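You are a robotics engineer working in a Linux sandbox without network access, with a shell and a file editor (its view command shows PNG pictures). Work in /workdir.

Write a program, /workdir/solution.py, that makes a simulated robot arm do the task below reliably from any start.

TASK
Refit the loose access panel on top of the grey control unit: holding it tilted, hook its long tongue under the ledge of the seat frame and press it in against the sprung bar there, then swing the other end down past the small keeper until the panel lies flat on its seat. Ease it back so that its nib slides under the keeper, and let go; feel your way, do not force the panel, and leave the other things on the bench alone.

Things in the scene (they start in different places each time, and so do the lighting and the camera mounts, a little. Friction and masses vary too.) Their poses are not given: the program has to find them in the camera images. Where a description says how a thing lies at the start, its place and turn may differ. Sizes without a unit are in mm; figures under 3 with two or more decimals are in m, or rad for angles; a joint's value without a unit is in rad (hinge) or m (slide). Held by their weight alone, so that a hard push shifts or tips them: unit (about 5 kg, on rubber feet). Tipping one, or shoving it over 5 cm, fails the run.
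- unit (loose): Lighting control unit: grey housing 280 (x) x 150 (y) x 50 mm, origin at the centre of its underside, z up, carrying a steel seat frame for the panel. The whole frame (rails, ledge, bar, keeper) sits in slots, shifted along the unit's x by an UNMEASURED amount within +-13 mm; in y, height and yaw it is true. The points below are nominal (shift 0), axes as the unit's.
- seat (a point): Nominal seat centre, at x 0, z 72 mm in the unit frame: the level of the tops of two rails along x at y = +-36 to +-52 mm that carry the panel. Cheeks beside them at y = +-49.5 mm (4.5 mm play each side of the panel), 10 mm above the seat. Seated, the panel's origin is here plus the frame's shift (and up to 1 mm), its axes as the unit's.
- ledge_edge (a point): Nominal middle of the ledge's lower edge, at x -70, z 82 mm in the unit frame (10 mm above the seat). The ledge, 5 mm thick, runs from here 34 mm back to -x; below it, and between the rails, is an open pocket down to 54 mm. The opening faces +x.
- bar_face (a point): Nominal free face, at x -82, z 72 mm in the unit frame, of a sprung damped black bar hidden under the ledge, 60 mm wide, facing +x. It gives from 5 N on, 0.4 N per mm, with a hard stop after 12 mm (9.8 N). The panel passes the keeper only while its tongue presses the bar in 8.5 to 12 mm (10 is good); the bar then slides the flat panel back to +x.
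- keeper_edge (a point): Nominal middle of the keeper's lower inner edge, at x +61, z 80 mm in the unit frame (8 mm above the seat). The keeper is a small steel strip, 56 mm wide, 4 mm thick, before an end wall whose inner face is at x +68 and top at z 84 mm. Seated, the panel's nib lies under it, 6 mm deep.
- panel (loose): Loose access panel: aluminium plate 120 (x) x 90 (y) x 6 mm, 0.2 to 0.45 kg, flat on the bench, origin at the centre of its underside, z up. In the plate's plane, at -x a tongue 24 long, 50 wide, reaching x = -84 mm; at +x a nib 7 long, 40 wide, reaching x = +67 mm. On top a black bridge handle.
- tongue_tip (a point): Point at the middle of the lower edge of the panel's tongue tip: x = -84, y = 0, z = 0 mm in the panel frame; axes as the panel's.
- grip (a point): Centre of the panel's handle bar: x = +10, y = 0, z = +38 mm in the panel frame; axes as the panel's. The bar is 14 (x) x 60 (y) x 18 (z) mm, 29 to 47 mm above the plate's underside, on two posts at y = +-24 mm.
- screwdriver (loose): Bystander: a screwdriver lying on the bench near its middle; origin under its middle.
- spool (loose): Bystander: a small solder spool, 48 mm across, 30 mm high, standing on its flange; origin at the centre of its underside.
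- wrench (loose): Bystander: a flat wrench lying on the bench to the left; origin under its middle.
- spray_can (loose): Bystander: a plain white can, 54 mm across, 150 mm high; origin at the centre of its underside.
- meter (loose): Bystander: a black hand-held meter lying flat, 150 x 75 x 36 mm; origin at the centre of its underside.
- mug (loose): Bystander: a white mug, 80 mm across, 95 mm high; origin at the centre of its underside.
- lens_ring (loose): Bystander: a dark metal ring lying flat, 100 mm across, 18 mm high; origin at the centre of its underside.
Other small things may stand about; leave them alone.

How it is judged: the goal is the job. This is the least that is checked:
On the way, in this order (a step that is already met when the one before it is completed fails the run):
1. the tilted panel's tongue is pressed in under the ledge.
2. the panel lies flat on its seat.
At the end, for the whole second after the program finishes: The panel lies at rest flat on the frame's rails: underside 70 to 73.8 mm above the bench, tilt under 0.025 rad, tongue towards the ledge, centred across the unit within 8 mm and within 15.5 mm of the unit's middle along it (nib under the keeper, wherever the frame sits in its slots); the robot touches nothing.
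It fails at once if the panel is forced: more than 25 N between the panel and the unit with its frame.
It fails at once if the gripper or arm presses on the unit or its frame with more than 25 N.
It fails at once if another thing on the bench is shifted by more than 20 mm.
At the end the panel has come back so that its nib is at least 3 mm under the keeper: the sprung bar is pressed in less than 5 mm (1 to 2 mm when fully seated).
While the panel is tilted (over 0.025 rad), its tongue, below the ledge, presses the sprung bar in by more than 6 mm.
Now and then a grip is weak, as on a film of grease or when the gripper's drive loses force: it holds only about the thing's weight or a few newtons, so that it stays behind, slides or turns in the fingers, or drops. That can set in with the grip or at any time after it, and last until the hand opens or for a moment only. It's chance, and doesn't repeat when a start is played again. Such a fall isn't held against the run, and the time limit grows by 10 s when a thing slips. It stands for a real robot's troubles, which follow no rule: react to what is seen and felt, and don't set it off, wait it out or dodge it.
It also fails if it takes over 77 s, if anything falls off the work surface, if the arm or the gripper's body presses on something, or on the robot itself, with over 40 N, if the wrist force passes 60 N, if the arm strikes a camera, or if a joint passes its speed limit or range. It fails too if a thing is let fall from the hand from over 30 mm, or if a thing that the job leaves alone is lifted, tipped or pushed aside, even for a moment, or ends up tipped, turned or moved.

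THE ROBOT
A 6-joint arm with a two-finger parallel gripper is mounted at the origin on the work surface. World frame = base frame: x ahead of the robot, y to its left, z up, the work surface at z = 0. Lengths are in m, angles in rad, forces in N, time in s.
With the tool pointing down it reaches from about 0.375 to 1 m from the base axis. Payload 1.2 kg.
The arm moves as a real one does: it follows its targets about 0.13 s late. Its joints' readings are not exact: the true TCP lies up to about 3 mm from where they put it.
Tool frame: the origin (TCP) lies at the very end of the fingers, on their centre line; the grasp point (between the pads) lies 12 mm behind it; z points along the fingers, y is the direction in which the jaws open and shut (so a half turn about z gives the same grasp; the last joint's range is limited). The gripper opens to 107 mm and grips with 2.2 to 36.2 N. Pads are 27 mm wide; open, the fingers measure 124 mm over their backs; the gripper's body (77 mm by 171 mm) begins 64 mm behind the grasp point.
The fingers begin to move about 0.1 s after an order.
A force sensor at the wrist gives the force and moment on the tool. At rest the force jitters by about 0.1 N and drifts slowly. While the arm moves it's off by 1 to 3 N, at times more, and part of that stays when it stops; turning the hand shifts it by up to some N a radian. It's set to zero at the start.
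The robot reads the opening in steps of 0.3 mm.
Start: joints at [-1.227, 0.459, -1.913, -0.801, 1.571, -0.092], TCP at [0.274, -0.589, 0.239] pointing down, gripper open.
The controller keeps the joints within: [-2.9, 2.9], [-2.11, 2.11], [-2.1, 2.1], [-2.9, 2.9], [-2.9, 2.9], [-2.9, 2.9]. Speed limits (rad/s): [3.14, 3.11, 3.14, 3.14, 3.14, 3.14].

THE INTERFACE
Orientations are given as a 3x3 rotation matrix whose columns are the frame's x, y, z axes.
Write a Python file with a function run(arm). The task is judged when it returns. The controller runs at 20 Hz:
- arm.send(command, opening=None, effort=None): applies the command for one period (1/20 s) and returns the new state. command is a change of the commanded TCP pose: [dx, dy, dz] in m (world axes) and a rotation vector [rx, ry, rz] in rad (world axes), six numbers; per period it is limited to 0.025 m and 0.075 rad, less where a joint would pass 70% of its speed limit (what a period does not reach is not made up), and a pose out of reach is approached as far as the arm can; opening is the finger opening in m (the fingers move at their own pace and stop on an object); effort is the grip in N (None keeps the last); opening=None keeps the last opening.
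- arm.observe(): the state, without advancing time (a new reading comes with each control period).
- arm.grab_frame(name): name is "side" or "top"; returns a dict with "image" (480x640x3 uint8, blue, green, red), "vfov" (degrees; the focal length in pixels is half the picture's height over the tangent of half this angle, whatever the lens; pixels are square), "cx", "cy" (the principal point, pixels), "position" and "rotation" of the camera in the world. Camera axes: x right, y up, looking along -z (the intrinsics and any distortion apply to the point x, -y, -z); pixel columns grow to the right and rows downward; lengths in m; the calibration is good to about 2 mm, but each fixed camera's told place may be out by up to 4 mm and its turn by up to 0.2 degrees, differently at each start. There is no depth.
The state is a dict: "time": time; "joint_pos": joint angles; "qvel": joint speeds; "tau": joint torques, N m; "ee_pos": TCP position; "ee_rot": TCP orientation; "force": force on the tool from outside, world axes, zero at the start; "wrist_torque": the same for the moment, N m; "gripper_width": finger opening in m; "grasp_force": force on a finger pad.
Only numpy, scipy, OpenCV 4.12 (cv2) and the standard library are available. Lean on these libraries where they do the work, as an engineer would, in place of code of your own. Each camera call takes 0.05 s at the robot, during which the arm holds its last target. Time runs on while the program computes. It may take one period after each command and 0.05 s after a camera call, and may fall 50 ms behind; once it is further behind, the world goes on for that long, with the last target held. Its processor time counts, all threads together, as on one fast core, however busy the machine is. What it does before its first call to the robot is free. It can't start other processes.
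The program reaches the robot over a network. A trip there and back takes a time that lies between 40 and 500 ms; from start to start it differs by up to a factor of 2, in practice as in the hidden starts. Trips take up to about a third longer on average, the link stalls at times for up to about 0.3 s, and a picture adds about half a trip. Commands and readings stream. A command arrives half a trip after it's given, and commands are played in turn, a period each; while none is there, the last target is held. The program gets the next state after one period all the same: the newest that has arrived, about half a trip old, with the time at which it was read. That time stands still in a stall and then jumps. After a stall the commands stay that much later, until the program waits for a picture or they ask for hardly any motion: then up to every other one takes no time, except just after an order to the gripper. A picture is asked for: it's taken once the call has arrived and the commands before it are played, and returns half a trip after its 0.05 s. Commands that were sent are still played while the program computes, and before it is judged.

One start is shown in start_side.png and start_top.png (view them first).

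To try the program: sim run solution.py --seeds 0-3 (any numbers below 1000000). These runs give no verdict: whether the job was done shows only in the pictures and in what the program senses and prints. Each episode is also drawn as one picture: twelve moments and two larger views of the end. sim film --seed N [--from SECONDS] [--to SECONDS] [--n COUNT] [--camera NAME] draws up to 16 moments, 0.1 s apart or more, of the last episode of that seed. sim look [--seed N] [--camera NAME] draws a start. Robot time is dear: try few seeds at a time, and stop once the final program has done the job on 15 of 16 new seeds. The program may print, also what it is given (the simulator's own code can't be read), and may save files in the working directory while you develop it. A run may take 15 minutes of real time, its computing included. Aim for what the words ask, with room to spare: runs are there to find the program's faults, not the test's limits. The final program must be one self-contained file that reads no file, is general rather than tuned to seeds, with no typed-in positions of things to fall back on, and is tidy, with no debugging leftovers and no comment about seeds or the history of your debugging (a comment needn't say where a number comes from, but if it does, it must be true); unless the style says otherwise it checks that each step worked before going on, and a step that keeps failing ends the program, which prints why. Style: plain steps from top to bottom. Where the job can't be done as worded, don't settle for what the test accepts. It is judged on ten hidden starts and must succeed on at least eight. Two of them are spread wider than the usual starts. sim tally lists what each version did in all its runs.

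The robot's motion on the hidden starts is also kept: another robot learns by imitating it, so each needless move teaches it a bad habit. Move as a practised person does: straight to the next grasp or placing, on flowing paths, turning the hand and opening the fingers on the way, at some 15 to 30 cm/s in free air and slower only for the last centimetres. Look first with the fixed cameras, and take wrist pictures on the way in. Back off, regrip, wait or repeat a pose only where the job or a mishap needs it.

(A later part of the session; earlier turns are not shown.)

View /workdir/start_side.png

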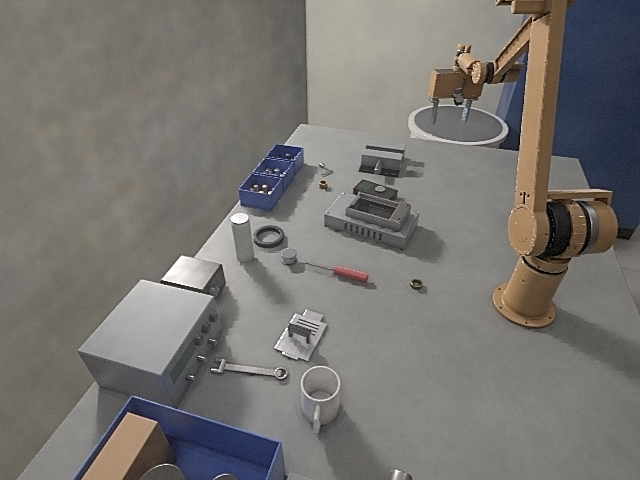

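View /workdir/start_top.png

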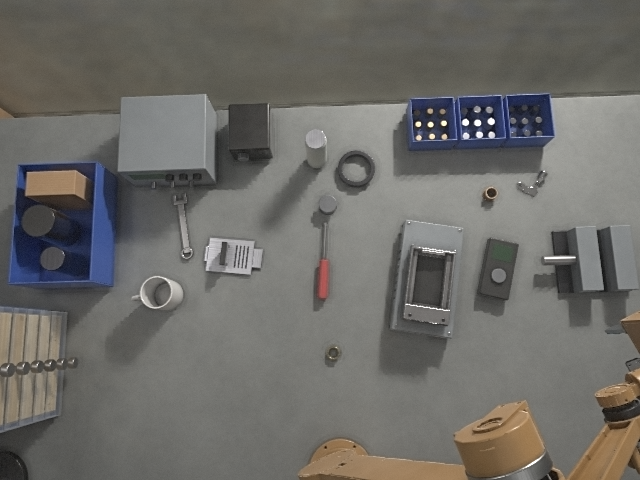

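```bash
cd /workdir; cat > dev/exp1_body.py <<'E'

import pickle, os
DT = 0.05
LOG = []
PICS = []
class Hand:
    def __init__(self, arm):
        self.arm = arm
        self.state = arm.observe()
        self.pos, self.rot = self.state["ee_pos"].copy(), self.state["ee_rot"].copy()
        self.tag = ''
    def go(self, pos, rot, opening=None, effort=None):
        cmd = np.r_[pos - self.pos, Rotation.from_matrix(rot @ self.rot.T).as_rotvec()]
        self.state = self.arm.send(cmd, opening, effort)
        self.pos, self.rot = pos, rot
        LOG.append(dict(self.state, cp=pos, cr=rot, tag=self.tag))
        return self.state
    def hold(self, n, **k):
        for _ in range(n): self.go(self.pos, self.rot, **k)

def blend(points, times, w=5):
    t = np.r_[0, np.cumsum(times)]
    ts = np.arange(-w, np.ceil(t[-1] / DT) + w + 1) * DT
    path = np.stack([np.interp(ts, t, c) for c in np.array(points).T], 1)
    for _ in range(2): path = ndimage.uniform_filter1d(path, w, axis=0, mode='nearest')
    return path[2:-1]

def run(arm):
    try: main(arm)
    finally:
        i=0
        while os.path.exists(f'/workdir/data/e{i}.pkl'): i+=1
        pickle.dump((LOG,PICS,INFO),open(f'/workdir/data/e{i}.pkl','wb')); print('log',i)
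INFO={}
def main(arm):
    cv2.setNumThreads(0)
    h = Hand(arm)
    def snap():
        fr={n:arm.grab_frame(n) for n in ('top','side')}; PICS.append((fr,dict(h.state),h.tag)); return fr
    top = Picture(snap()['top'])
    _, P = find_panel(top); _, (_, U) = find_frame(top)
    print(P, U)
    az = lambda p: np.arctan2(p[1], p[0])
    wrap = lambda a: (a + np.pi) % (2*np.pi) - np.pi
    side = min((1,-1), key=lambda s: abs(wrap(az(P) - P[2] - s*np.pi/2)))
    def toolyaw(p): return az(p) - wrap(az(p) - p[2] - side*np.pi/2)
    yp, yu = toolyaw(P) - side*np.pi/2, toolyaw(U) - side*np.pi/2
    G = turn(z=side*np.pi/2) @ np.diag([1., -1, -1])
    TCP = np.array([10, 0, 25]) * MM
    def tool(q):
        R = turn(y=-q[4], z=q[3]); return q[:3] + R @ TCP, R @ G
    INFO.update(P=P,U=U,G=G,TCP=TCP)
    y0 = az(h.rot[:,0]) - side*np.pi/2
    q0 = np.r_[h.pos - turn(z=y0) @ TCP, y0, 0]
    def play(pts, times, w=5, stop=None, **k):
        for q in blend(pts, times, w):
            h.go(*tool(q), **k)
            if stop and stop(): return q
        return q
    h.tag='reach'
    a = np.r_[P[:2], 0.14, yp, 0]; b = np.r_[P[:2], 0.03, yp, 0]; c = np.r_[P[:2], 0, yp, 0]
    play([q0, a, b, c], [max(np.linalg.norm(a[:3]-q0[:3])/0.3, abs(yp-y0)/1.1), 0.55, 0.4], opening=0.05)
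    h.hold(4); h.tag='close'; h.hold(20, opening=0, effort=36)
    Ru = turn(z=yu); ou = np.r_[U[:2], 0]
    def at(xe, y, ze, th):
        "pose with the body's front lower edge at xe, y, ze"
        return np.r_[ou + Ru @ (np.array([xe + 60*np.cos(th), y, ze + 60*np.sin(th)]) * MM), yu, th]
    th = 0.22
    hover = at(-32, 0, 100, th)
    d = c + [0,0,0.13,0,0]; e = hover.copy(); e[2]=0.165
    h.tag='carry'
    play([c, d, e, hover], [0.7, max(np.linalg.norm(e[:3]-d[:3])/0.25, abs(yu-yp)/1.1), 0.5])
    h.tag='hover'; h.hold(12); snap(); h.hold(4)
    f0 = h.state['force'].copy()
    h.tag='down'
    q = play([hover, at(-32,0,84,th), at(-32,0,66,th)], [0.8, 3], 3, stop=lambda: (h.state['force']-f0)[2] > 5)
    h.hold(12); snap()
    ze = (q[2]/MM - 60*np.sin(th))
    print('ze', ze, h.state['force']-f0)
    if ze > 77: return
    h.tag='in'
    q = play([q, at(-34,0,ze+4,th), at(-54,0,ze+4,th), at(-78,0,ze+4,th)], [0.4, 1.0, 4], 3, stop=lambda: (h.state['force']-f0)@Ru[:,0] > 13)
    h.hold(12); snap()
    xe = (q[:3]-ou)@Ru[:,0]/MM - 60*np.cos(th)
    print('xe', xe)
    h.tag='swing'
    xs = xe + 3.5
    q = play([q, at(xs,0,ze+4,th), at(xs,0,ze+4,0), at(xs,0,ze-2,0)], [0.4, 4, 1.5], 3, stop=lambda: (h.state['force']-f0)[2] > 7)
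    h.hold(10); snap()
    print(q, h.state['force']-f0)
    h.tag='back'
    q = play([q, q+[0,0,.001,0,0], q+np.r_[Ru[:,0]*0.014+[0,0,.001],0,0]], [0.2,2.5], 3, stop=lambda: (h.state['force']-f0)@Ru[:,0] < -5)
    h.hold(10); h.tag='open'; h.hold(12, opening=0.045)
    play([q, q+[0,0,.1,0,0]],[0.6]); snap()
E
cat dev/vis.py dev/exp1_body.py > dev/exp1.py; sim run dev/exp1.py --seeds 6
cat > dev/show.py <<'E'
import pickle,sys,numpy as np
from scipy.spatial.transform import Rotation as Ro
L,Pc,I=pickle.load(open(f'data/e{sys.argv[1]}.pkl','rb'))
step=int(sys.argv[2]); tags=sys.argv[3:]
U=I['U']; Ru=Ro.from_euler('z',U[2]).as_matrix(); o=np.r_[U[:2],0]
def loc(p,R):
    Rp=R@I['G'].T; e=Ru.T@(p-Rp@I['TCP']+Rp@[-.06,0,0]-o)*1e3
    return e, Ro.from_matrix(Ru.T@Rp).as_euler('xyz')
f=lambda v,w=6,p=1:' '.join(f'{x:{w}.{p}f}' for x in v)
for i,s in enumerate(L):
    if i%step or (tags and s['tag'] not in tags): continue
    c,ca=loc(s['cp'],s['cr']); m,ma=loc(s['ee_pos'],s['ee_rot'])
    print(f"{s['time']:5.2f} {s['tag']:6s} c {f(c)} {-ca[1]:5.3f} m {f(m)} {f(ma*[1,-1,1],6,3)} F {f(s['force']@Ru,5)} M {f(s['wrist_torque']@Ru,5,2)} w {s['gripper_width']*1e3:4.1f} {s['grasp_force']:4.1f}")
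E
python3 dev/show.py 0 2
```

```text
seed 6: ran (34.44 s, 0.32 s of it while the program computed)
  peaks (forces smoothed over 0.04 s; joint_speed as a share of its limit): {'wrist_N': 1.48, 'joint_speed': 0.23}
  printed:
    [ 0.53518492 -0.11653068 -0.48055793] [ 0.42364705  0.22289469 -0.07215793 -0.01125326]
    ze 65.99999999999979 [-0.26787905 -0.48731636 -0.02542766]
    xe -77.9999999999985
    [ 4.09184785e-01  2.23940073e-01  6.40000000e-02 -7.21579272e-02
      3.48896259e-16] [-0.41845625  0.0487653   0.94270354]
    log 0
seed 6 drawn, picture: /workdir/pics/film_9_6.png
1 run
 0.64 reach  c  -29.2 -785.9  212.8 -0.000 m  -29.3 -786.4  212.9 -0.002 -0.000 -2.634 F  -0.1   0.1  -0.2 M -0.00 -0.00 -0.00 w 106.6  0.0
 0.74 reach  c  -27.8 -780.5  212.1 -0.000 m  -29.3 -786.4  212.9 -0.001 -0.000 -2.634 F   0.1   0.0   0.1 M  0.00  0.01 -0.01 w 106.6  0.0
 0.84 reach  c  -24.2 -765.7  210.3 -0.000 m  -29.1 -785.3  212.5 -0.000 -0.000 -2.628 F  -0.2  -0.5   0.4 M -0.03  0.02  0.00 w 98.2  0.0
 0.94 reach  c  -18.6 -741.7  207.4 -0.000 m  -27.6 -778.4  211.5  0.000  0.000 -2.601 F  -0.6   0.3  -0.9 M -0.05  0.03  0.00 w 78.9  0.0
 0.95 reach  c  -12.3 -713.4  203.9 -0.000 m  -27.3 -777.5  211.3  0.000  0.000 -2.597 F  -0.9   0.2  -0.5 M -0.05  0.04  0.01 w 77.3  0.0
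 0.95 reach  c   -6.5 -685.0  200.3 -0.000 m  -27.3 -777.5  211.3  0.000  0.000 -2.597 F  -0.9   0.2  -0.5 M -0.05  0.04  0.01 w 77.3  0.0
 1.24 reach  c   -1.1 -657.1  196.7 -0.000 m  -18.1 -742.5  208.4  0.002  0.000 -2.470 F  -0.6   0.1   0.4 M  0.02  0.02  0.00 w 50.0  0.0
 1.33 reach  c    3.9 -629.9  193.1 -0.000 m  -17.5 -737.7  207.3  0.003  0.001 -2.445 F  -0.7  -1.2   0.9 M -0.11  0.10 -0.01 w 50.0  0.0
 1.44 reach  c    8.6 -603.4  189.4 -0.000 m  -12.8 -713.6  203.4  0.000  0.000 -2.354 F  -1.8   0.6  -0.4 M -0.01  0.07 -0.01 w 50.0  0.0
 1.54 reach  c   13.0 -577.5  185.8 -0.000 m   -6.7 -685.9  200.3  0.001  0.000 -2.249 F  -1.0  -0.6   0.9 M  0.01  0.05 -0.02 w 50.0  0.0
 1.64 reach  c   17.3 -552.3  182.2 -0.000 m   -1.0 -658.2  197.1  0.001  0.000 -2.140 F  -3.7   0.3  -0.1 M  0.03  0.10 -0.02 w 50.0  0.0
 1.74 reach  c   21.5 -527.8  178.6 -0.000 m    6.6 -633.8  195.4 -0.003 -0.002 -2.030 F  -3.7   0.3  -0.3 M  0.02  0.12 -0.05 w 50.0  0.0
 1.84 reach  c   25.6 -504.1  175.0 -0.000 m   16.5 -612.9  195.3 -0.005 -0.003 -1.920 F  -4.4  -1.0  -0.5 M -0.01  0.10 -0.06 w 50.0  0.0
 1.94 reach  c   29.8 -481.1  171.4 -0.000 m   26.0 -592.0  194.7 -0.010 -0.006 -1.810 F  -4.6  -0.0  -0.9 M -0.02  0.12 -0.07 w 50.0  0.0
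 2.03 reach  c   34.2 -458.8  167.8 -0.000 m   34.3 -572.9  194.2 -0.013 -0.008 -1.709 F  -4.7  -0.8  -0.4 M -0.02  0.13 -0.10 w 50.0  0.0
 2.14 reach  c   38.8 -437.2  164.2 -0.000 m   43.6 -550.5  193.7 -0.016 -0.010 -1.590 F  -5.1  -0.4  -0.0 M -0.03  0.13 -0.12 w 50.0  0.0
 2.24 reach  c   43.7 -416.2  160.6 -0.000 m   51.8 -529.8  192.5 -0.019 -0.012 -1.480 F  -5.9  -2.0  -0.1 M -0.05  0.14 -0.13 w 50.0  0.0
 2.34 reach  c   48.9 -395.9  157.0 -0.000 m   59.3 -509.1  190.8 -0.022 -0.015 -1.370 F  -6.1  -1.4   0.2 M -0.06  0.15 -0.16 w 50.0  0.0
 2.44 reach  c   54.6 -376.1  153.4 -0.000 m   66.4 -488.6  188.6 -0.024 -0.018 -1.260 F  -6.8  -3.1   0.2 M -0.07  0.16 -0.18 w 50.0  0.0
 2.54 reach  c   60.8 -356.9  149.8 -0.000 m   73.3 -468.3  186.1 -0.025 -0.019 -1.150 F  -5.5  -3.8   1.3 M -0.08  0.16 -0.19 w 50.0  0.0
 2.64 reach  c   67.5 -338.4  146.1 -0.000 m   79.8 -448.2  183.3 -0.026 -0.020 -1.040 F  -6.2  -3.4   0.3 M -0.09  0.15 -0.21 w 50.0  0.0
 2.73 reach  c   73.8 -322.5  140.3 -0.000 m   84.8 -431.6  180.6 -0.026 -0.020 -0.948 F  -5.8  -3.5  -1.0 M -0.12  0.18 -0.23 w 50.0  0.0
 2.84 reach  c   78.3 -311.9  129.8 -0.000 m   91.4 -408.6  176.4 -0.027 -0.021 -0.820 F  -7.3  -5.0   0.7 M -0.13  0.18 -0.26 w 50.0  0.0
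 2.94 reach  c   80.3 -307.5  113.8 -0.000 m   97.2 -389.3  172.6 -0.027 -0.022 -0.710 F  -7.6  -6.1  -1.2 M -0.13  0.18 -0.28 w 50.0  0.0
 3.03 reach  c   80.7 -306.7   94.6 -0.000 m  103.4 -372.6  169.0 -0.027 -0.021 -0.612 F  -8.0  -5.3  -0.0 M -0.12  0.17 -0.29 w 50.0  0.0
 3.14 reach  c   80.7 -306.7   74.6 -0.000 m  110.3 -355.6  162.8 -0.026 -0.020 -0.512 F  -6.0  -3.6   1.0 M -0.11  0.16 -0.30 w 50.0  0.0
 3.24 reach  c   80.7 -306.7   55.2 -0.000 m  115.4 -345.2  152.7 -0.026 -0.018 -0.450 F  -6.5  -5.5   1.4 M -0.11  0.15 -0.31 w 50.0  0.0
 3.34 reach  c   80.7 -306.7   38.4 -0.000 m  117.9 -340.5  137.2 -0.026 -0.018 -0.420 F  -6.6  -4.7   1.0 M -0.14  0.18 -0.32 w 50.0  0.0
 3.44 reach  c   80.7 -306.7   25.9 -0.000 m  120.1 -339.6  118.7 -0.027 -0.021 -0.411 F  -6.5  -5.7   1.0 M -0.16  0.18 -0.33 w 50.0  0.0
 3.54 reach  c   80.7 -306.7   16.8 -0.000 m  122.9 -340.1   99.3 -0.027 -0.023 -0.409 F  -6.9  -7.3  -0.7 M -0.17  0.17 -0.32 w 50.0  0.0
 3.64 reach  c   80.7 -306.7    9.6 -0.000 m  125.0 -340.6   80.3 -0.028 -0.026 -0.409 F  -7.4  -6.6  -0.0 M -0.17  0.18 -0.33 w 50.0  0.0
 3.73 reach  c   80.7 -306.7    4.0 -0.000 m  126.2 -340.9   64.8 -0.028 -0.028 -0.409 F  -6.4  -6.9  -0.2 M -0.18  0.17 -0.32 w 50.0  0.0
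 3.84 reach  c   80.7 -306.7    1.0 -0.000 m  127.0 -341.0   50.8 -0.029 -0.030 -0.409 F  -6.7  -7.0  -0.4 M -0.16  0.17 -0.32 w 50.0  0.0
 3.94 reach  c   80.7 -306.7    0.1 -0.000 m  127.7 -341.1   41.7 -0.029 -0.029 -0.409 F  -6.4  -6.0  -0.6 M -0.16  0.17 -0.32 w 50.0  0.0
 4.03 reach  c   80.7 -306.7    0.0 -0.000 m  128.1 -341.1   35.3 -0.029 -0.029 -0.409 F  -6.7  -7.0   0.1 M -0.18  0.17 -0.32 w 50.0  0.0
 4.14 reach  c   80.7 -306.7    0.0 -0.000 m  128.2 -341.0   29.2 -0.029 -0.029 -0.409 F  -6.6  -6.5   0.0 M -0.18  0.17 -0.33 w 50.0  0.0
 4.24 close  c   80.7 -306.7    0.0 -0.000 m  128.1 -340.9   26.0 -0.029 -0.029 -0.409 F  -6.4  -6.4  -0.0 M -0.17  0.17 -0.31 w 50.0  0.0
 4.34 close  c   80.7 -306.7    0.0 -0.000 m  128.2 -341.0   24.9 -0.029 -0.029 -0.409 F  -6.7  -6.6   0.2 M -0.18  0.17 -0.32 w 50.0  0.0
 4.44 close  c   80.7 -306.7    0.0 -0.000 m  128.3 -341.0   24.9 -0.029 -0.029 -0.409 F  -6.9  -6.6   0.2 M -0.18  0.17 -0.32 w 49.3  0.0
 4.54 close  c   80.7 -306.7    0.0 -0.000 m  128.4 -341.0   24.9 -0.029 -0.028 -0.409 F  -6.7  -6.7   0.3 M -0.17  0.17 -0.33 w 33.8  0.0
 4.62 close  c   80.7 -306.7    0.0 -0.000 m  128.3 -341.0   24.8 -0.029 -0.029 -0.409 F  -6.6  -6.7   0.2 M -0.18  0.17 -0.33 w 17.0  0.0
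 4.74 close  c   80.7 -306.7    0.0 -0.000 m  128.3 -340.9   24.7 -0.029 -0.029 -0.409 F  -6.9  -6.8   0.4 M -0.17  0.17 -0.33 w  1.8  0.0
 4.83 close  c   80.7 -306.7    0.0 -0.000 m  128.2 -340.9   24.5 -0.029 -0.029 -0.409 F  -6.8  -6.7  -0.1 M -0.17  0.17 -0.32 w  0.5  0.0
 4.94 close  c   80.7 -306.7    0.0 -0.000 m  128.2 -340.9   24.5 -0.029 -0.029 -0.409 F  -6.8  -6.9   0.4 M -0.17  0.17 -0.34 w  0.5  0.0
 5.04 close  c   80.7 -306.7    0.0 -0.000 m  128.2 -340.9   24.4 -0.029 -0.029 -0.409 F  -7.0  -6.6  -0.1 M -0.17  0.18 -0.33 w  0.5  0.0
 5.14 close  c   80.7 -306.7    0.0 -0.000 m  128.2 -340.9   24.4 -0.029 -0.029 -0.409 F  -7.1  -6.7   0.1 M -0.17  0.18 -0.33 w  0.5  0.0
 5.23 carry  c   80.7 -306.7    0.4 -0.000 m  128.2 -340.9   24.4 -0.029 -0.029 -0.409 F  -6.9  -6.6  -0.0 M -0.16  0.18 -0.33 w  0.5  0.0
 5.34 carry  c   80.7 -306.7    3.7 -0.000 m  128.2 -340.9   24.4 -0.029 -0.029 -0.409 F  -7.0  -6.7   0.0 M -0.17  0.18 -0.32 w  0.5  0.0
 5.44 carry  c   80.7 -306.7   13.0 -0.000 m  127.9 -340.9   24.5 -0.029 -0.030 -0.409 F  -6.6  -6.4   0.1 M -0.17  0.17 -0.33 w  0.5  0.0
 5.54 carry  c   80.7 -306.7   28.2 -0.000 m  127.2 -340.6   27.5 -0.029 -0.033 -0.409 F  -6.6  -6.9   0.4 M -0.17  0.17 -0.32 w  0.5  0.0
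 5.63 carry  c   80.7 -306.7   46.4 -0.000 m  126.7 -340.5   35.8 -0.030 -0.034 -0.409 F  -6.2  -6.0  -0.1 M -0.17  0.17 -0.32 w  0.5  0.0
 5.73 carry  c   80.7 -306.7   65.0 -0.000 m  127.2 -340.6   51.1 -0.029 -0.032 -0.409 F  -7.0  -6.4   0.3 M -0.17  0.18 -0.32 w  0.5  0.0
 5.83 carry  c   80.7 -306.7   83.6 -0.000 m  127.8 -340.8   69.5 -0.029 -0.030 -0.409 F  -7.1  -6.8   0.0 M -0.18  0.17 -0.32 w  0.5  0.0
 5.94 carry  c   80.5 -306.2  101.8 0.000 m  128.1 -340.9   90.0 -0.029 -0.029 -0.409 F  -7.1  -5.9   0.7 M -0.16  0.18 -0.32 w  0.5  0.0
 6.04 carry  c   79.0 -302.3  117.3 0.003 m  128.1 -340.9  108.7 -0.029 -0.028 -0.409 F  -6.5  -6.8   0.1 M -0.17  0.18 -0.31 w  0.5  0.0
 6.12 carry  c   74.7 -291.3  127.4 0.011 m  128.0 -340.4  123.8 -0.029 -0.027 -0.408 F  -6.9  -7.2   0.6 M -0.20  0.16 -0.31 w  0.5  0.0
 6.24 carry  c   67.8 -273.2  132.0 0.024 m  126.6 -335.8  142.2 -0.029 -0.021 -0.402 F  -6.6  -6.7   1.7 M -0.22  0.17 -0.31 w  0.5  0.0
 6.33 carry  c   59.6 -251.7  133.9 0.039 m  123.2 -326.0  151.7 -0.029 -0.013 -0.389 F  -6.8  -7.2   0.6 M -0.22  0.17 -0.32 w  0.5  0.0
 6.44 carry  c   51.3 -229.8  135.5 0.055 m  118.5 -307.0  157.9 -0.030 -0.008 -0.364 F  -7.3  -6.5   0.1 M -0.19  0.22 -0.34 w  0.5  0.0
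 6.54 carry  c   43.0 -207.8  137.0 0.071 m  119.6 -286.6  163.4 -0.031  0.002 -0.336 F  -6.8  -7.4   0.3 M -0.17  0.17 -0.33 w  0.5  0.0
 6.64 carry  c   34.9 -185.9  138.6 0.086 m  120.9 -265.1  168.5 -0.032  0.010 -0.306 F  -7.1  -7.8  -0.5 M -0.16  0.18 -0.34 w  0.5  0.0
 6.72 carry  c   26.7 -164.0  140.1 0.102 m  121.5 -246.9  172.7 -0.034  0.018 -0.282 F  -6.0  -6.1   0.1 M -0.16  0.17 -0.34 w  0.5  0.0
 6.84 carry  c   18.7 -142.1  141.7 0.118 m  121.5 -221.0  178.4 -0.036  0.029 -0.248 F  -5.6  -7.5   0.8 M -0.16  0.18 -0.34 w  0.5  0.0
 6.94 carry  c   10.7 -120.2  143.3 0.134 m  120.6 -198.6  183.1 -0.037  0.039 -0.219 F  -6.0  -6.8   1.1 M -0.15  0.19 -0.36 w  0.5  0.0
 7.04 carry  c    2.8  -98.4  144.8 0.149 m  118.8 -175.9  187.4 -0.039  0.049 -0.190 F  -6.8  -7.6   0.7 M -0.15  0.20 -0.36 w  0.5  0.0
 7.14 carry  c   -5.1  -76.5  146.4 0.165 m  116.5 -153.2  191.5 -0.040  0.061 -0.161 F  -5.3  -7.7   0.3 M -0.15  0.20 -0.37 w  0.5  0.0
 7.24 carry  c  -12.9  -54.6  148.0 0.181 m  113.4 -130.3  195.3 -0.041  0.073 -0.132 F  -6.4  -7.9  -1.0 M -0.16  0.20 -0.36 w  0.5  0.0
 7.34 carry  c  -20.4  -33.2  149.3 0.196 m  109.5 -107.5  198.7 -0.042  0.086 -0.103 F  -5.7  -8.4   1.0 M -0.16  0.21 -0.40 w  0.5  0.0
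 7.44 carry  c  -26.7  -15.2  148.7 0.209 m  104.8  -84.7  201.8 -0.043  0.099 -0.074 F  -5.1  -8.6   0.8 M -0.16  0.22 -0.39 w  0.5  0.0
 7.54 carry  c  -30.5   -4.3  144.3 0.217 m   99.8  -62.9  204.2 -0.043  0.113 -0.046 F  -5.3  -8.3  -0.8 M -0.13  0.23 -0.38 w  0.5  0.0
 7.64 carry  c  -31.9   -0.4  136.0 0.220 m   95.7  -44.7  205.1 -0.043  0.125 -0.022 F  -5.1  -7.8  -1.1 M -0.10  0.24 -0.38 w  0.5  0.0
 7.74 carry  c  -32.0   -0.0  125.9 0.220 m   94.1  -33.0  202.2 -0.043  0.133 -0.008 F  -5.3  -7.8   0.3 M -0.10  0.25 -0.39 w  0.5  0.0
 7.84 carry  c  -32.0   -0.0  115.7 0.220 m   95.0  -28.0  194.5 -0.044  0.133 -0.003 F  -5.7  -8.1   0.2 M -0.12  0.24 -0.38 w  0.5  0.0
 7.94 carry  c  -32.0   -0.0  107.2 0.220 m   97.3  -26.5  184.7 -0.046  0.130 -0.003 F  -5.1  -8.7   0.2 M -0.15  0.23 -0.39 w  0.5  0.0
 8.03 carry  c  -32.0   -0.0  102.1 0.220 m   99.4  -25.8  175.9 -0.047  0.127 -0.004 F  -5.4  -8.8  -0.9 M -0.15  0.23 -0.39 w  0.5  0.0
 8.14 carry  c  -32.0   -0.0  100.2 0.220 m  101.3  -25.0  167.5 -0.048  0.125 -0.004 F  -5.6  -8.9  -0.3 M -0.15  0.22 -0.41 w  0.5  0.0
 8.23 hover  c  -32.0   -0.0  100.0 0.220 m  102.4  -24.4  163.3 -0.048  0.125 -0.004 F  -5.0  -8.6  -0.7 M -0.14  0.22 -0.38 w  0.5  0.0
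 8.34 hover  c  -32.0   -0.0  100.0 0.220 m  103.1  -23.9  161.8 -0.048  0.126 -0.003 F  -5.6  -8.4  -0.4 M -0.14  0.24 -0.39 w  0.5  0.0
 8.44 hover  c  -32.0   -0.0  100.0 0.220 m  103.3  -23.7  161.9 -0.047  0.127 -0.003 F  -5.3  -8.1  -0.1 M -0.15  0.23 -0.39 w  0.5  0.0
 8.54 hover  c  -32.0   -0.0  100.0 0.220 m  103.3  -23.6  161.9 -0.047  0.128 -0.003 F  -5.2  -8.4  -0.3 M -0.15  0.22 -0.39 w  0.5  0.0
 8.64 hover  c  -32.0   -0.0  100.0 0.220 m  103.3  -23.6  161.9 -0.047  0.128 -0.003 F  -5.5  -8.2  -0.1 M -0.14  0.23 -0.38 w  0.5  0.0
 8.74 hover  c  -32.0   -0.0  100.0 0.220 m  103.3  -23.5  161.9 -0.047  0.128 -0.003 F  -5.4  -8.1  -0.2 M -0.15  0.23 -0.38 w  0.5  0.0
 9.17 hover  c  -32.0   -0.0  100.0 0.220 m  103.1  -23.6  161.8 -0.047  0.127 -0.003 F  -5.1  -8.3  -0.2 M -0.15  0.22 -0.38 w  0.5  0.0
 9.27 hover  c  -32.0   -0.0  100.0 0.220 m  103.1  -23.6  161.8 -0.047  0.127 -0.003 F  -5.3  -8.5  -0.3 M -0.15  0.23 -0.38 w  0.5  0.0
 9.38 down   c  -32.0    0.0   99.9 0.220 m  103.1  -23.6  161.7 -0.047  0.127 -0.003 F  -5.0  -8.4  -0.2 M -0.15  0.23 -0.39 w  0.5  0.0
 9.47 down   c  -32.0    0.0   98.9 0.220 m  103.1  -23.6  161.7 -0.047  0.127 -0.003 F  -5.4  -8.4  -0.4 M -0.15  0.22 -0.39 w  0.5  0.0
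 9.57 down   c  -32.0    0.0   97.0 0.220 m  103.2  -23.6  161.4 -0.047  0.127 -0.003 F  -5.3  -8.4  -0.1 M -0.15  0.23 -0.38 w  0.5  0.0
 9.67 down   c  -32.0    0.0   95.0 0.220 m  103.4  -23.4  160.6 -0.047  0.127 -0.003 F  -4.9  -8.6  -0.1 M -0.14  0.22 -0.38 w  0.5  0.0
 9.77 down   c  -32.0    0.0   93.0 0.220 m  103.7  -23.3  158.9 -0.047  0.127 -0.003 F  -5.4  -8.6  -0.3 M -0.16  0.23 -0.39 w  0.5  0.0
 9.88 down   c  -32.0    0.0   91.0 0.220 m  104.1  -23.1  156.7 -0.048  0.126 -0.003 F  -5.4  -8.1  -0.4 M -0.16  0.23 -0.39 w  0.5  0.0
 9.97 down   c  -32.0    0.0   89.0 0.220 m  104.4  -23.0  155.0 -0.048  0.126 -0.003 F  -5.6  -8.2  -0.3 M -0.15  0.23 -0.38 w  0.5  0.0
10.07 down   c  -32.0    0.0   87.0 0.220 m  104.9  -22.8  153.1 -0.048  0.126 -0.003 F  -5.4  -8.0   0.2 M -0.15  0.22 -0.38 w  0.5  0.0
10.17 down   c  -32.0    0.0   85.1 0.220 m  105.3  -22.6  151.5 -0.048  0.125 -0.003 F  -5.5  -8.3   0.2 M -0.16  0.23 -0.39 w  0.5  0.0
10.28 down   c  -32.0    0.0   83.8 0.220 m  105.7  -22.4  149.5 -0.048  0.125 -0.003 F  -5.1  -8.4  -0.2 M -0.15  0.22 -0.39 w  0.5  0.0
10.38 down   c  -32.0    0.0   83.1 0.220 m  106.0  -22.3  147.7 -0.048  0.125 -0.003 F  -5.5  -8.5  -0.2 M -0.16  0.22 -0.40 w  0.5  0.0
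10.47 down   c  -32.0    0.0   82.5 0.220 m  106.2  -22.2  146.5 -0.048  0.124 -0.003 F  -5.3  -8.4  -0.2 M -0.15  0.21 -0.39 w  0.5  0.0
10.48 down   c  -32.0    0.0   81.9 0.220 m  106.2  -22.2  146.4 -0.048  0.124 -0.003 F  -5.4  -8.1  -0.1 M -0.15  0.21 -0.39 w  0.5  0.0
10.68 down   c  -32.0    0.0   81.3 0.220 m  106.5  -22.1  145.5 -0.048  0.125 -0.003 F  -5.5  -8.6   0.0 M -0.15  0.23 -0.40 w  0.5  0.0
10.78 down   c  -32.0    0.0   80.7 0.220 m  106.6  -22.0  145.3 -0.048  0.125 -0.003 F  -5.5  -8.6  -0.2 M -0.15  0.24 -0.40 w  0.5  0.0
10.88 down   c  -32.0    0.0   80.1 0.220 m  106.7  -22.0  144.8 -0.048  0.125 -0.003 F  -5.5  -8.7  -0.0 M -0.16  0.22 -0.39 w  0.5  0.0
10.97 down   c  -32.0    0.0   79.5 0.220 m  106.8  -21.9  144.2 -0.048  0.125 -0.003 F  -5.7  -8.8  -0.1 M -0.16  0.24 -0.40 w  0.5  0.0
11.07 down   c  -32.0    0.0   78.9 0.220 m  106.9  -21.9  143.6 -0.048  0.124 -0.003 F  -5.6  -8.5  -0.1 M -0.15  0.22 -0.39 w  0.5  0.0
11.18 down   c  -32.0    0.0   78.3 0.220 m  107.0  -21.8  143.0 -0.048  0.124 -0.003 F  -5.3  -8.8  -0.0 M -0.15  0.23 -0.39 w  0.5  0.0
11.28 down   c  -32.0    0.0   77.7 0.220 m  107.1  -21.8  142.4 -0.048  0.124 -0.003 F  -5.5  -8.6  -0.0 M -0.16  0.22 -0.39 w  0.5  0.0
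11.38 down   c  -32.0    0.0   77.1 0.220 m  107.2  -21.7  141.9 -0.048  0.124 -0.003 F  -5.4  -8.7  -0.1 M -0.16  0.22 -0.40 w  0.5  0.0
< truncated lines 117-212 >
...c  -74.6    0.0   70.0 0.201 m   96.6   -6.8  143.4 -0.058  0.094 -0.004 F  -5.1  -8.1  -0.1 M -0.15  0.20 -0.38 w  0.5  0.0
21.77 swing  c  -74.6    0.0   70.0 0.195 m   96.7   -6.8  143.4 -0.058  0.089 -0.004 F  -5.5  -8.5   0.3 M -0.17  0.21 -0.39 w  0.5  0.0
21.88 swing  c  -74.7    0.0   70.0 0.190 m   96.7   -6.8  143.4 -0.058  0.084 -0.004 F  -5.3  -8.3   0.3 M -0.15  0.19 -0.38 w  0.5  0.0
21.98 swing  c  -74.7    0.0   70.0 0.184 m   96.7   -6.8  143.4 -0.058  0.078 -0.004 F  -5.2  -8.4  -0.1 M -0.15  0.20 -0.38 w  0.5  0.0
22.07 swing  c  -74.7    0.0   70.0 0.179 m   96.7   -6.8  143.4 -0.058  0.073 -0.004 F  -5.7  -8.3  -0.1 M -0.16  0.20 -0.38 w  0.5  0.0
22.18 swing  c  -74.7    0.0   70.0 0.173 m   96.8   -6.8  143.4 -0.058  0.067 -0.004 F  -5.4  -8.2   0.2 M -0.16  0.20 -0.38 w  0.5  0.0
22.28 swing  c  -74.8    0.0   70.0 0.168 m   96.8   -6.8  143.4 -0.058  0.061 -0.004 F  -5.5  -8.3   0.0 M -0.16  0.19 -0.38 w  0.5  0.0
22.38 swing  c  -74.8    0.0   70.0 0.162 m   96.8   -6.8  143.5 -0.058  0.056 -0.004 F  -5.7  -8.7   0.1 M -0.17  0.19 -0.38 w  0.5  0.0
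22.48 swing  c  -74.8    0.0   70.0 0.157 m   96.8   -6.8  143.5 -0.058  0.051 -0.004 F  -5.5  -8.4   0.1 M -0.16  0.19 -0.38 w  0.5  0.0
22.58 swing  c  -74.8    0.0   70.0 0.151 m   96.8   -6.8  143.5 -0.058  0.045 -0.004 F  -5.8  -8.4  -0.1 M -0.17  0.20 -0.38 w  0.5  0.0
22.68 swing  c  -74.8    0.0   70.0 0.146 m   96.9   -6.8  143.5 -0.058  0.039 -0.004 F  -5.8  -8.2  -0.5 M -0.16  0.19 -0.37 w  0.5  0.0
22.77 swing  c  -74.8    0.0   70.0 0.140 m   96.9   -6.8  143.5 -0.058  0.035 -0.004 F  -5.7  -8.3   0.1 M -0.16  0.18 -0.37 w  0.5  0.0
22.88 swing  c  -74.8    0.0   70.0 0.135 m   96.9   -6.8  143.6 -0.058  0.028 -0.004 F  -5.8  -8.1   0.3 M -0.17  0.17 -0.38 w  0.5  0.0
22.98 swing  c  -74.8    0.0   70.0 0.129 m   97.0   -6.8  143.6 -0.058  0.023 -0.004 F  -5.8  -8.2   0.4 M -0.17  0.17 -0.37 w  0.5  0.0
23.08 swing  c  -74.9    0.0   70.0 0.124 m   97.0   -6.8  143.6 -0.058  0.017 -0.004 F  -5.7  -8.5   0.3 M -0.18  0.16 -0.38 w  0.5  0.0
23.18 swing  c  -74.9    0.0   70.0 0.118 m   97.0   -6.8  143.6 -0.058  0.012 -0.004 F  -5.7  -8.6   0.3 M -0.19  0.16 -0.37 w  0.5  0.0
23.28 swing  c  -74.9    0.0   70.0 0.113 m   97.1   -6.8  143.6 -0.058  0.006 -0.004 F  -5.6  -8.7   0.4 M -0.19  0.16 -0.38 w  0.5  0.0
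23.37 swing  c  -74.9    0.0   70.0 0.107 m   97.1   -6.8  143.6 -0.058  0.002 -0.004 F  -5.9  -8.4   0.0 M -0.19  0.15 -0.38 w  0.5  0.0
23.47 swing  c  -74.9    0.0   70.0 0.102 m   97.1   -6.8  143.7 -0.058 -0.004 -0.004 F  -5.5  -8.4   0.6 M -0.19  0.16 -0.37 w  0.5  0.0
23.57 swing  c  -74.9    0.0   70.0 0.096 m   97.2   -6.8  143.7 -0.058 -0.010 -0.004 F  -5.6  -8.4   0.6 M -0.19  0.16 -0.37 w  0.5  0.0
23.68 swing  c  -74.8    0.0   70.0 0.091 m   97.3   -6.8  143.7 -0.058 -0.016 -0.004 F  -5.5  -8.6   0.6 M -0.20  0.15 -0.37 w  0.5  0.0
23.77 swing  c  -74.8    0.0   70.0 0.085 m   97.3   -6.8  143.7 -0.058 -0.021 -0.004 F  -5.8  -8.5   0.5 M -0.20  0.14 -0.37 w  0.5  0.0
23.88 swing  c  -74.8    0.0   70.0 0.080 m   97.3   -6.8  143.7 -0.058 -0.027 -0.004 F  -5.8  -8.3   0.3 M -0.19  0.14 -0.37 w  0.5  0.0
23.98 swing  c  -74.8    0.0   70.0 0.074 m   97.4   -6.8  143.8 -0.058 -0.032 -0.004 F  -5.4  -8.5   0.2 M -0.19  0.14 -0.36 w  0.5  0.0
24.08 swing  c  -74.8    0.0   70.0 0.069 m   97.5   -6.8  143.8 -0.058 -0.038 -0.004 F  -5.4  -8.4   0.5 M -0.20  0.13 -0.36 w  0.5  0.0
24.18 swing  c  -74.8    0.0   70.0 0.063 m   97.5   -6.8  143.8 -0.058 -0.043 -0.004 F  -5.7  -8.5   0.4 M -0.20  0.13 -0.37 w  0.5  0.0
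24.28 swing  c  -74.8    0.0   70.0 0.058 m   97.6   -6.8  143.8 -0.058 -0.049 -0.004 F  -5.3  -8.8   0.4 M -0.20  0.12 -0.36 w  0.5  0.0
24.38 swing  c  -74.8    0.0   70.0 0.052 m   97.6   -6.8  143.8 -0.058 -0.054 -0.004 F  -5.5  -8.7   0.7 M -0.21  0.12 -0.36 w  0.5  0.0
24.48 swing  c  -74.7    0.0   70.0 0.047 m   97.7   -6.8  143.8 -0.058 -0.060 -0.004 F  -5.4  -8.8   0.3 M -0.22  0.13 -0.37 w  0.5  0.0
24.57 swing  c  -74.7    0.0   70.0 0.041 m   97.7   -6.8  143.9 -0.058 -0.065 -0.004 F  -5.6  -8.7   0.7 M -0.21  0.12 -0.35 w  0.5  0.0
24.68 swing  c  -74.7    0.0   70.0 0.036 m   97.8   -6.8  143.9 -0.058 -0.071 -0.004 F  -5.8  -8.2   0.5 M -0.21  0.11 -0.35 w  0.5  0.0
24.78 swing  c  -74.7    0.0   70.0 0.030 m   97.9   -6.8  143.9 -0.058 -0.076 -0.004 F  -6.2  -8.7   0.7 M -0.21  0.12 -0.35 w  0.5  0.0
24.88 swing  c  -74.6    0.0   70.0 0.025 m   98.0   -6.8  143.9 -0.058 -0.082 -0.004 F  -5.5  -8.6   0.6 M -0.22  0.11 -0.36 w  0.5  0.0
24.98 swing  c  -74.6    0.0   70.0 0.019 m   98.0   -6.8  143.9 -0.058 -0.087 -0.004 F  -5.6  -8.7   0.8 M -0.21  0.10 -0.35 w  0.5  0.0
25.08 swing  c  -74.6    0.0   70.0 0.014 m   98.1   -6.8  144.0 -0.059 -0.093 -0.004 F  -5.6  -8.3   0.8 M -0.22  0.10 -0.35 w  0.5  0.0
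25.18 swing  c  -74.6    0.0   70.0 0.008 m   98.2   -6.8  144.0 -0.059 -0.098 -0.004 F  -5.8  -8.1   1.1 M -0.22  0.09 -0.35 w  0.5  0.0
25.28 swing  c  -74.5    0.0   70.0 0.003 m   98.3   -6.8  144.0 -0.059 -0.104 -0.004 F  -5.7  -8.5   1.1 M -0.22  0.09 -0.35 w  0.5  0.0
25.38 swing  c  -74.5    0.0   69.8 0.000 m   98.3   -6.8  144.0 -0.059 -0.109 -0.004 F  -5.8  -8.3   1.1 M -0.22  0.09 -0.34 w  0.5  0.0
25.48 swing  c  -74.5    0.0   69.4 0.000 m   98.4   -6.8  144.0 -0.059 -0.114 -0.004 F  -5.6  -8.2   1.0 M -0.22  0.08 -0.34 w  0.5  0.0
25.58 swing  c  -74.5    0.0   69.0 0.000 m   98.5   -6.8  143.8 -0.059 -0.116 -0.004 F  -5.7  -8.3   0.7 M -0.22  0.08 -0.33 w  0.5  0.0
25.68 swing  c  -74.5    0.0   68.6 0.000 m   98.4   -6.8  143.4 -0.059 -0.117 -0.004 F  -5.7  -8.4   0.8 M -0.21  0.10 -0.34 w  0.5  0.0
25.78 swing  c  -74.5    0.0   68.2 0.000 m   98.4   -6.9  143.0 -0.059 -0.118 -0.004 F  -5.6  -8.2   0.7 M -0.22  0.09 -0.34 w  0.5  0.0
25.88 swing  c  -74.5    0.0   67.8 0.000 m   98.5   -6.8  142.7 -0.059 -0.118 -0.004 F  -5.7  -8.5   0.9 M -0.22  0.09 -0.34 w  0.5  0.0
25.98 swing  c  -74.5    0.0   67.4 0.000 m   98.7   -6.7  142.4 -0.059 -0.117 -0.004 F  -5.9  -8.4   0.7 M -0.23  0.10 -0.35 w  0.5  0.0
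26.01 swing  c  -74.5    0.0   67.0 0.000 m   98.8   -6.7  142.3 -0.058 -0.117 -0.004 F  -5.8  -8.3   0.7 M -0.22  0.09 -0.35 w  0.5  0.0
26.18 swing  c  -74.5    0.0   66.6 0.000 m   98.6   -6.8  141.6 -0.059 -0.117 -0.004 F  -5.6  -8.4   0.3 M -0.21  0.10 -0.34 w  0.5  0.0
26.27 swing  c  -74.5    0.0   66.2 0.000 m   98.5   -6.8  141.4 -0.059 -0.117 -0.004 F  -5.5  -8.6   0.7 M -0.21  0.10 -0.34 w  0.5  0.0
26.38 swing  c  -74.5    0.0   65.8 0.000 m   98.5   -6.8  141.1 -0.059 -0.117 -0.004 F  -5.9  -8.3   0.5 M -0.22  0.09 -0.34 w  0.5  0.0
26.48 swing  c  -74.5    0.0   65.4 0.000 m   98.5   -6.8  140.6 -0.059 -0.117 -0.004 F  -6.1  -8.4   0.7 M -0.21  0.09 -0.34 w  0.5  0.0
26.57 swing  c  -74.5    0.0   65.0 0.000 m   98.5   -6.8  140.2 -0.059 -0.117 -0.004 F  -5.6  -8.4   0.6 M -0.22  0.09 -0.34 w  0.5  0.0
26.68 swing  c  -74.5    0.0   64.6 0.000 m   98.5   -6.8  139.8 -0.059 -0.117 -0.004 F  -5.7  -8.3   0.7 M -0.22  0.08 -0.34 w  0.5  0.0
26.78 swing  c  -74.5    0.0   64.2 0.000 m   98.4   -6.8  139.4 -0.059 -0.117 -0.004 F  -6.0  -8.2   1.0 M -0.21  0.08 -0.33 w  0.5  0.0
26.88 swing  c  -74.5    0.0   64.0 0.000 m   98.4   -6.8  139.0 -0.059 -0.117 -0.004 F  -5.6  -8.5   0.8 M -0.23  0.09 -0.34 w  0.5  0.0
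26.98 swing  c  -74.5    0.0   64.0 0.000 m   98.5   -6.8  138.6 -0.059 -0.117 -0.004 F  -5.7  -8.3   1.0 M -0.22  0.10 -0.34 w  0.5  0.0
27.08 swing  c  -74.5    0.0   64.0 0.000 m   98.4   -6.8  138.2 -0.059 -0.117 -0.004 F  -5.7  -8.5   1.0 M -0.23  0.09 -0.35 w  0.5  0.0
27.18 swing  c  -74.5    0.0   64.0 0.000 m   98.4   -6.8  138.0 -0.059 -0.117 -0.004 F  -5.7  -8.6   1.0 M -0.23  0.09 -0.35 w  0.5  0.0
27.28 swing  c  -74.5    0.0   64.0 0.000 m   98.4   -6.8  138.0 -0.059 -0.117 -0.004 F  -5.8  -8.5   1.0 M -0.22  0.09 -0.35 w  0.5  0.0
27.38 swing  c  -74.5    0.0   64.0 0.000 m   98.4   -6.8  138.0 -0.059 -0.117 -0.004 F  -5.9  -8.6   0.9 M -0.22  0.08 -0.34 w  0.5  0.0
27.82 back   c  -74.5    0.0   64.0 0.000 m   98.5   -6.8  138.0 -0.059 -0.117 -0.004 F  -5.8  -8.6   0.9 M -0.23  0.09 -0.35 w  0.5  0.0
27.92 back   c  -74.5    0.0   64.3 0.000 m   98.5   -6.8  138.0 -0.059 -0.117 -0.004 F  -5.7  -8.6   0.9 M -0.23  0.09 -0.35 w  0.5  0.0
28.01 back   c  -74.5    0.0   64.7 0.000 m   98.5   -6.8  138.0 -0.059 -0.117 -0.004 F  -5.8  -8.2   0.8 M -0.23  0.09 -0.36 w  0.5  0.0
28.12 back   c  -74.2    0.0   65.0 0.000 m   98.5   -6.8  138.0 -0.059 -0.117 -0.004 F  -5.6  -8.5   0.9 M -0.23  0.08 -0.34 w  0.5  0.0
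28.20 back   c  -73.7    0.0   65.0 0.000 m   98.2   -6.9  138.0 -0.059 -0.118 -0.004 F  -5.7  -8.3   0.9 M -0.23  0.09 -0.34 w  0.5  0.0
28.32 back   c  -73.1    0.0   65.0 0.000 m   98.3   -7.0  138.2 -0.059 -0.119 -0.004 F  -5.5  -8.6   0.7 M -0.22  0.08 -0.33 w  0.5  0.0
28.42 back   c  -72.5    0.0   65.0 0.000 m   99.1   -6.9  138.6 -0.059 -0.118 -0.004 F  -5.7  -8.3   0.7 M -0.21  0.10 -0.34 w  0.5  0.0
28.51 back   c  -72.0    0.0   65.0 0.000 m   99.7   -6.9  139.0 -0.059 -0.117 -0.004 F  -5.4  -8.1   0.7 M -0.21  0.09 -0.33 w  0.5  0.0
28.62 back   c  -71.4    0.0   65.0 0.000 m  100.4   -6.8  139.4 -0.058 -0.117 -0.004 F  -5.6  -8.6   0.3 M -0.22  0.09 -0.34 w  0.5  0.0
28.72 back   c  -70.9    0.0   65.0 0.000 m  101.1   -6.8  139.7 -0.058 -0.116 -0.004 F  -5.9  -8.6   0.2 M -0.22  0.10 -0.35 w  0.5  0.0
28.82 back   c  -70.3    0.0   65.0 0.000 m  101.6   -6.8  139.6 -0.058 -0.116 -0.004 F  -5.6  -8.4   0.7 M -0.23  0.09 -0.35 w  0.5  0.0
28.92 back   c  -69.7    0.0   65.0 0.000 m  102.1   -6.8  139.3 -0.058 -0.117 -0.004 F  -5.8  -8.6   0.2 M -0.23  0.10 -0.36 w  0.5  0.0
29.02 back   c  -69.2    0.0   65.0 0.000 m  102.6   -6.8  139.2 -0.058 -0.117 -0.004 F  -5.9  -8.4   0.7 M -0.23  0.10 -0.35 w  0.5  0.0
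29.12 back   c  -68.6    0.0   65.0 0.000 m  103.2   -6.8  139.1 -0.058 -0.117 -0.004 F  -5.9  -8.4   0.5 M -0.22  0.10 -0.35 w  0.5  0.0
29.22 back   c  -68.1    0.0   65.0 0.000 m  103.8   -6.8  139.1 -0.059 -0.117 -0.004 F  -5.6  -8.6   0.5 M -0.22  0.09 -0.35 w  0.5  0.0
29.31 back   c  -67.5    0.0   65.0 0.000 m  104.3   -6.8  139.1 -0.059 -0.117 -0.004 F  -6.1  -8.6   0.7 M -0.22  0.10 -0.36 w  0.5  0.0
29.41 back   c  -66.9    0.0   65.0 0.000 m  104.9   -6.8  139.1 -0.059 -0.117 -0.004 F  -6.0  -8.4   0.8 M -0.22  0.10 -0.35 w  0.5  0.0
29.51 back   c  -66.4    0.0   65.0 0.000 m  105.4   -6.8  139.0 -0.059 -0.117 -0.004 F  -6.1  -8.3   1.0 M -0.22  0.09 -0.34 w  0.5  0.0
29.62 back   c  -65.8    0.0   65.0 0.000 m  106.0   -6.8  139.0 -0.059 -0.117 -0.004 F  -5.7  -8.5   0.4 M -0.21  0.09 -0.33 w  0.5  0.0
29.72 back   c  -65.3    0.0   65.0 0.000 m  106.6   -6.8  139.0 -0.059 -0.117 -0.004 F  -5.6  -8.7   0.5 M -0.22  0.09 -0.34 w  0.5  0.0
29.82 back   c  -64.7    0.0   65.0 0.000 m  107.1   -6.8  139.0 -0.059 -0.117 -0.004 F  -5.7  -8.7   0.7 M -0.22  0.09 -0.35 w  0.5  0.0
29.92 back   c  -64.1    0.0   65.0 0.000 m  107.7   -6.8  139.0 -0.059 -0.117 -0.004 F  -5.9  -8.2   1.0 M -0.21  0.10 -0.36 w  0.5  0.0
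30.02 back   c  -63.6    0.0   65.0 0.000 m  108.3   -6.8  139.0 -0.059 -0.117 -0.004 F  -5.7  -8.3   0.9 M -0.22  0.10 -0.35 w  0.5  0.0
30.12 back   c  -63.0    0.0   65.0 0.000 m  108.8   -6.8  139.0 -0.059 -0.117 -0.004 F  -5.8  -8.0   0.9 M -0.22  0.10 -0.34 w  0.5  0.0
30.22 back   c  -62.5    0.0   65.0 0.000 m  109.4   -6.8  139.0 -0.059 -0.117 -0.004 F  -6.0  -8.3   0.9 M -0.21  0.10 -0.34 w  0.5  0.0
30.32 back   c  -61.9    0.0   65.0 0.000 m  109.9   -6.8  139.0 -0.059 -0.117 -0.004 F  -5.9  -8.6   0.8 M -0.22  0.09 -0.35 w  0.5  0.0
30.42 back   c  -61.3    0.0   65.0 0.000 m  110.5   -6.8  139.0 -0.059 -0.117 -0.004 F  -6.1  -8.5   0.8 M -0.22  0.09 -0.34 w  0.5  0.0
30.52 back   c  -60.8    0.0   65.0 0.000 m  111.1   -6.8  139.0 -0.059 -0.117 -0.004 F  -5.9  -8.4   0.9 M -0.21  0.09 -0.35 w  0.5  0.0
30.62 back   c  -60.5    0.0   65.0 0.000 m  111.6   -6.8  139.0 -0.059 -0.117 -0.004 F  -6.0  -8.3   0.7 M -0.21  0.10 -0.34 w  0.5  0.0
30.72 back   c  -60.5    0.0   65.0 0.000 m  112.1   -6.8  139.0 -0.059 -0.117 -0.004 F  -5.8  -8.5   0.3 M -0.22  0.09 -0.35 w  0.5  0.0
30.82 back   c  -60.5    0.0   65.0 0.000 m  112.4   -6.8  139.0 -0.059 -0.117 -0.004 F  -5.8  -8.6   0.7 M -0.22  0.09 -0.35 w  0.5  0.0
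30.84 back   c  -60.5    0.0   65.0 0.000 m  112.4   -6.8  139.0 -0.059 -0.117 -0.004 F  -5.6  -8.2   0.5 M -0.22  0.09 -0.34 w  0.5  0.0
31.02 back   c  -60.5    0.0   65.0 0.000 m  112.4   -6.8  139.0 -0.059 -0.117 -0.004 F  -5.8  -8.4   0.8 M -0.22  0.08 -0.34 w  0.5  0.0
31.12 back   c  -60.5    0.0   65.0 0.000 m  112.4   -6.8  139.0 -0.059 -0.117 -0.004 F  -5.9  -8.3   0.9 M -0.22  0.09 -0.34 w  0.5  0.0
31.21 open   c  -60.5    0.0   65.0 0.000 m  112.4   -6.8  139.0 -0.059 -0.117 -0.004 F  -5.7  -8.4   0.9 M -0.22  0.09 -0.34 w  0.5  0.0
31.32 open   c  -60.5    0.0   65.0 0.000 m  112.4   -6.8  139.0 -0.059 -0.117 -0.004 F  -6.1  -8.5   0.8 M -0.23  0.09 -0.35 w  0.5  0.0
31.42 open   c  -60.5    0.0   65.0 0.000 m  112.4   -6.8  139.0 -0.059 -0.117 -0.004 F  -5.8  -8.2   0.8 M -0.22  0.09 -0.34 w  8.9  0.0
31.52 open   c  -60.5    0.0   65.0 0.000 m  112.4   -6.8  139.0 -0.059 -0.117 -0.004 F  -5.9  -8.7   0.8 M -0.22  0.09 -0.35 w 28.3  0.0
31.62 open   c  -60.5    0.0   65.0 0.000 m  112.4   -6.8  139.0 -0.059 -0.117 -0.004 F  -5.9  -8.4   0.7 M -0.22  0.10 -0.34 w 42.7  0.0
31.72 open   c  -60.5    0.0   65.0 0.000 m  112.4   -6.8  139.0 -0.059 -0.117 -0.004 F  -5.7  -8.3   0.7 M -0.21  0.10 -0.34 w 44.8  0.0
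31.82 open   c  -60.5    0.0   65.3 0.000 m  112.4   -6.8  139.0 -0.059 -0.117 -0.004 F  -5.8  -8.3   0.6 M -0.22  0.10 -0.34 w 45.1  0.0
31.92 open   c  -60.5    0.0   68.3 0.000 m  112.4   -6.8  139.0 -0.059 -0.117 -0.004 F  -6.2  -8.4   0.8 M -0.22  0.09 -0.34 w 45.1  0.0
32.02 open   c  -60.5    0.0   76.7 0.000 m  112.2   -6.9  139.2 -0.059 -0.119 -0.004 F  -6.0  -8.0   0.8 M -0.21  0.09 -0.34 w 45.1  0.0
32.11 open   c  -60.5    0.0   90.3 0.000 m  111.8   -7.0  141.8 -0.060 -0.121 -0.004 F  -5.8  -8.5   0.9 M -0.22  0.09 -0.35 w 45.1  0.0
32.22 open   c  -60.5    0.0  106.7 0.000 m  112.0   -7.0  151.3 -0.060 -0.120 -0.004 F  -6.4  -8.6   0.1 M -0.22  0.09 -0.35 w 45.1  0.0
32.32 open   c  -60.5    0.0  123.3 0.000 m  112.3   -6.9  164.9 -0.059 -0.119 -0.004 F  -5.9  -9.3   1.2 M -0.23  0.08 -0.35 w 45.1  0.0
32.42 open   c  -60.5    0.0  139.7 0.000 m  112.6   -6.8  181.3 -0.059 -0.117 -0.004 F  -5.4  -8.5   1.1 M -0.22  0.09 -0.33 w 45.1  0.0
32.51 open   c  -60.5    0.0  153.3 0.000 m  112.8   -6.7  196.8 -0.058 -0.116 -0.004 F  -5.9  -8.7   0.7 M -0.21  0.09 -0.35 w 45.1  0.0
32.62 open   c  -60.5    0.0  161.7 0.000 m  112.9   -6.7  214.4 -0.058 -0.115 -0.004 F  -5.8  -7.8   1.1 M -0.22  0.10 -0.35 w 45.1  0.0
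32.72 open   c  -60.5    0.0  164.7 0.000 m  113.1   -6.6  228.0 -0.057 -0.114 -0.004 F  -6.0  -8.3   0.6 M -0.22  0.10 -0.35 w 45.1  0.0
```

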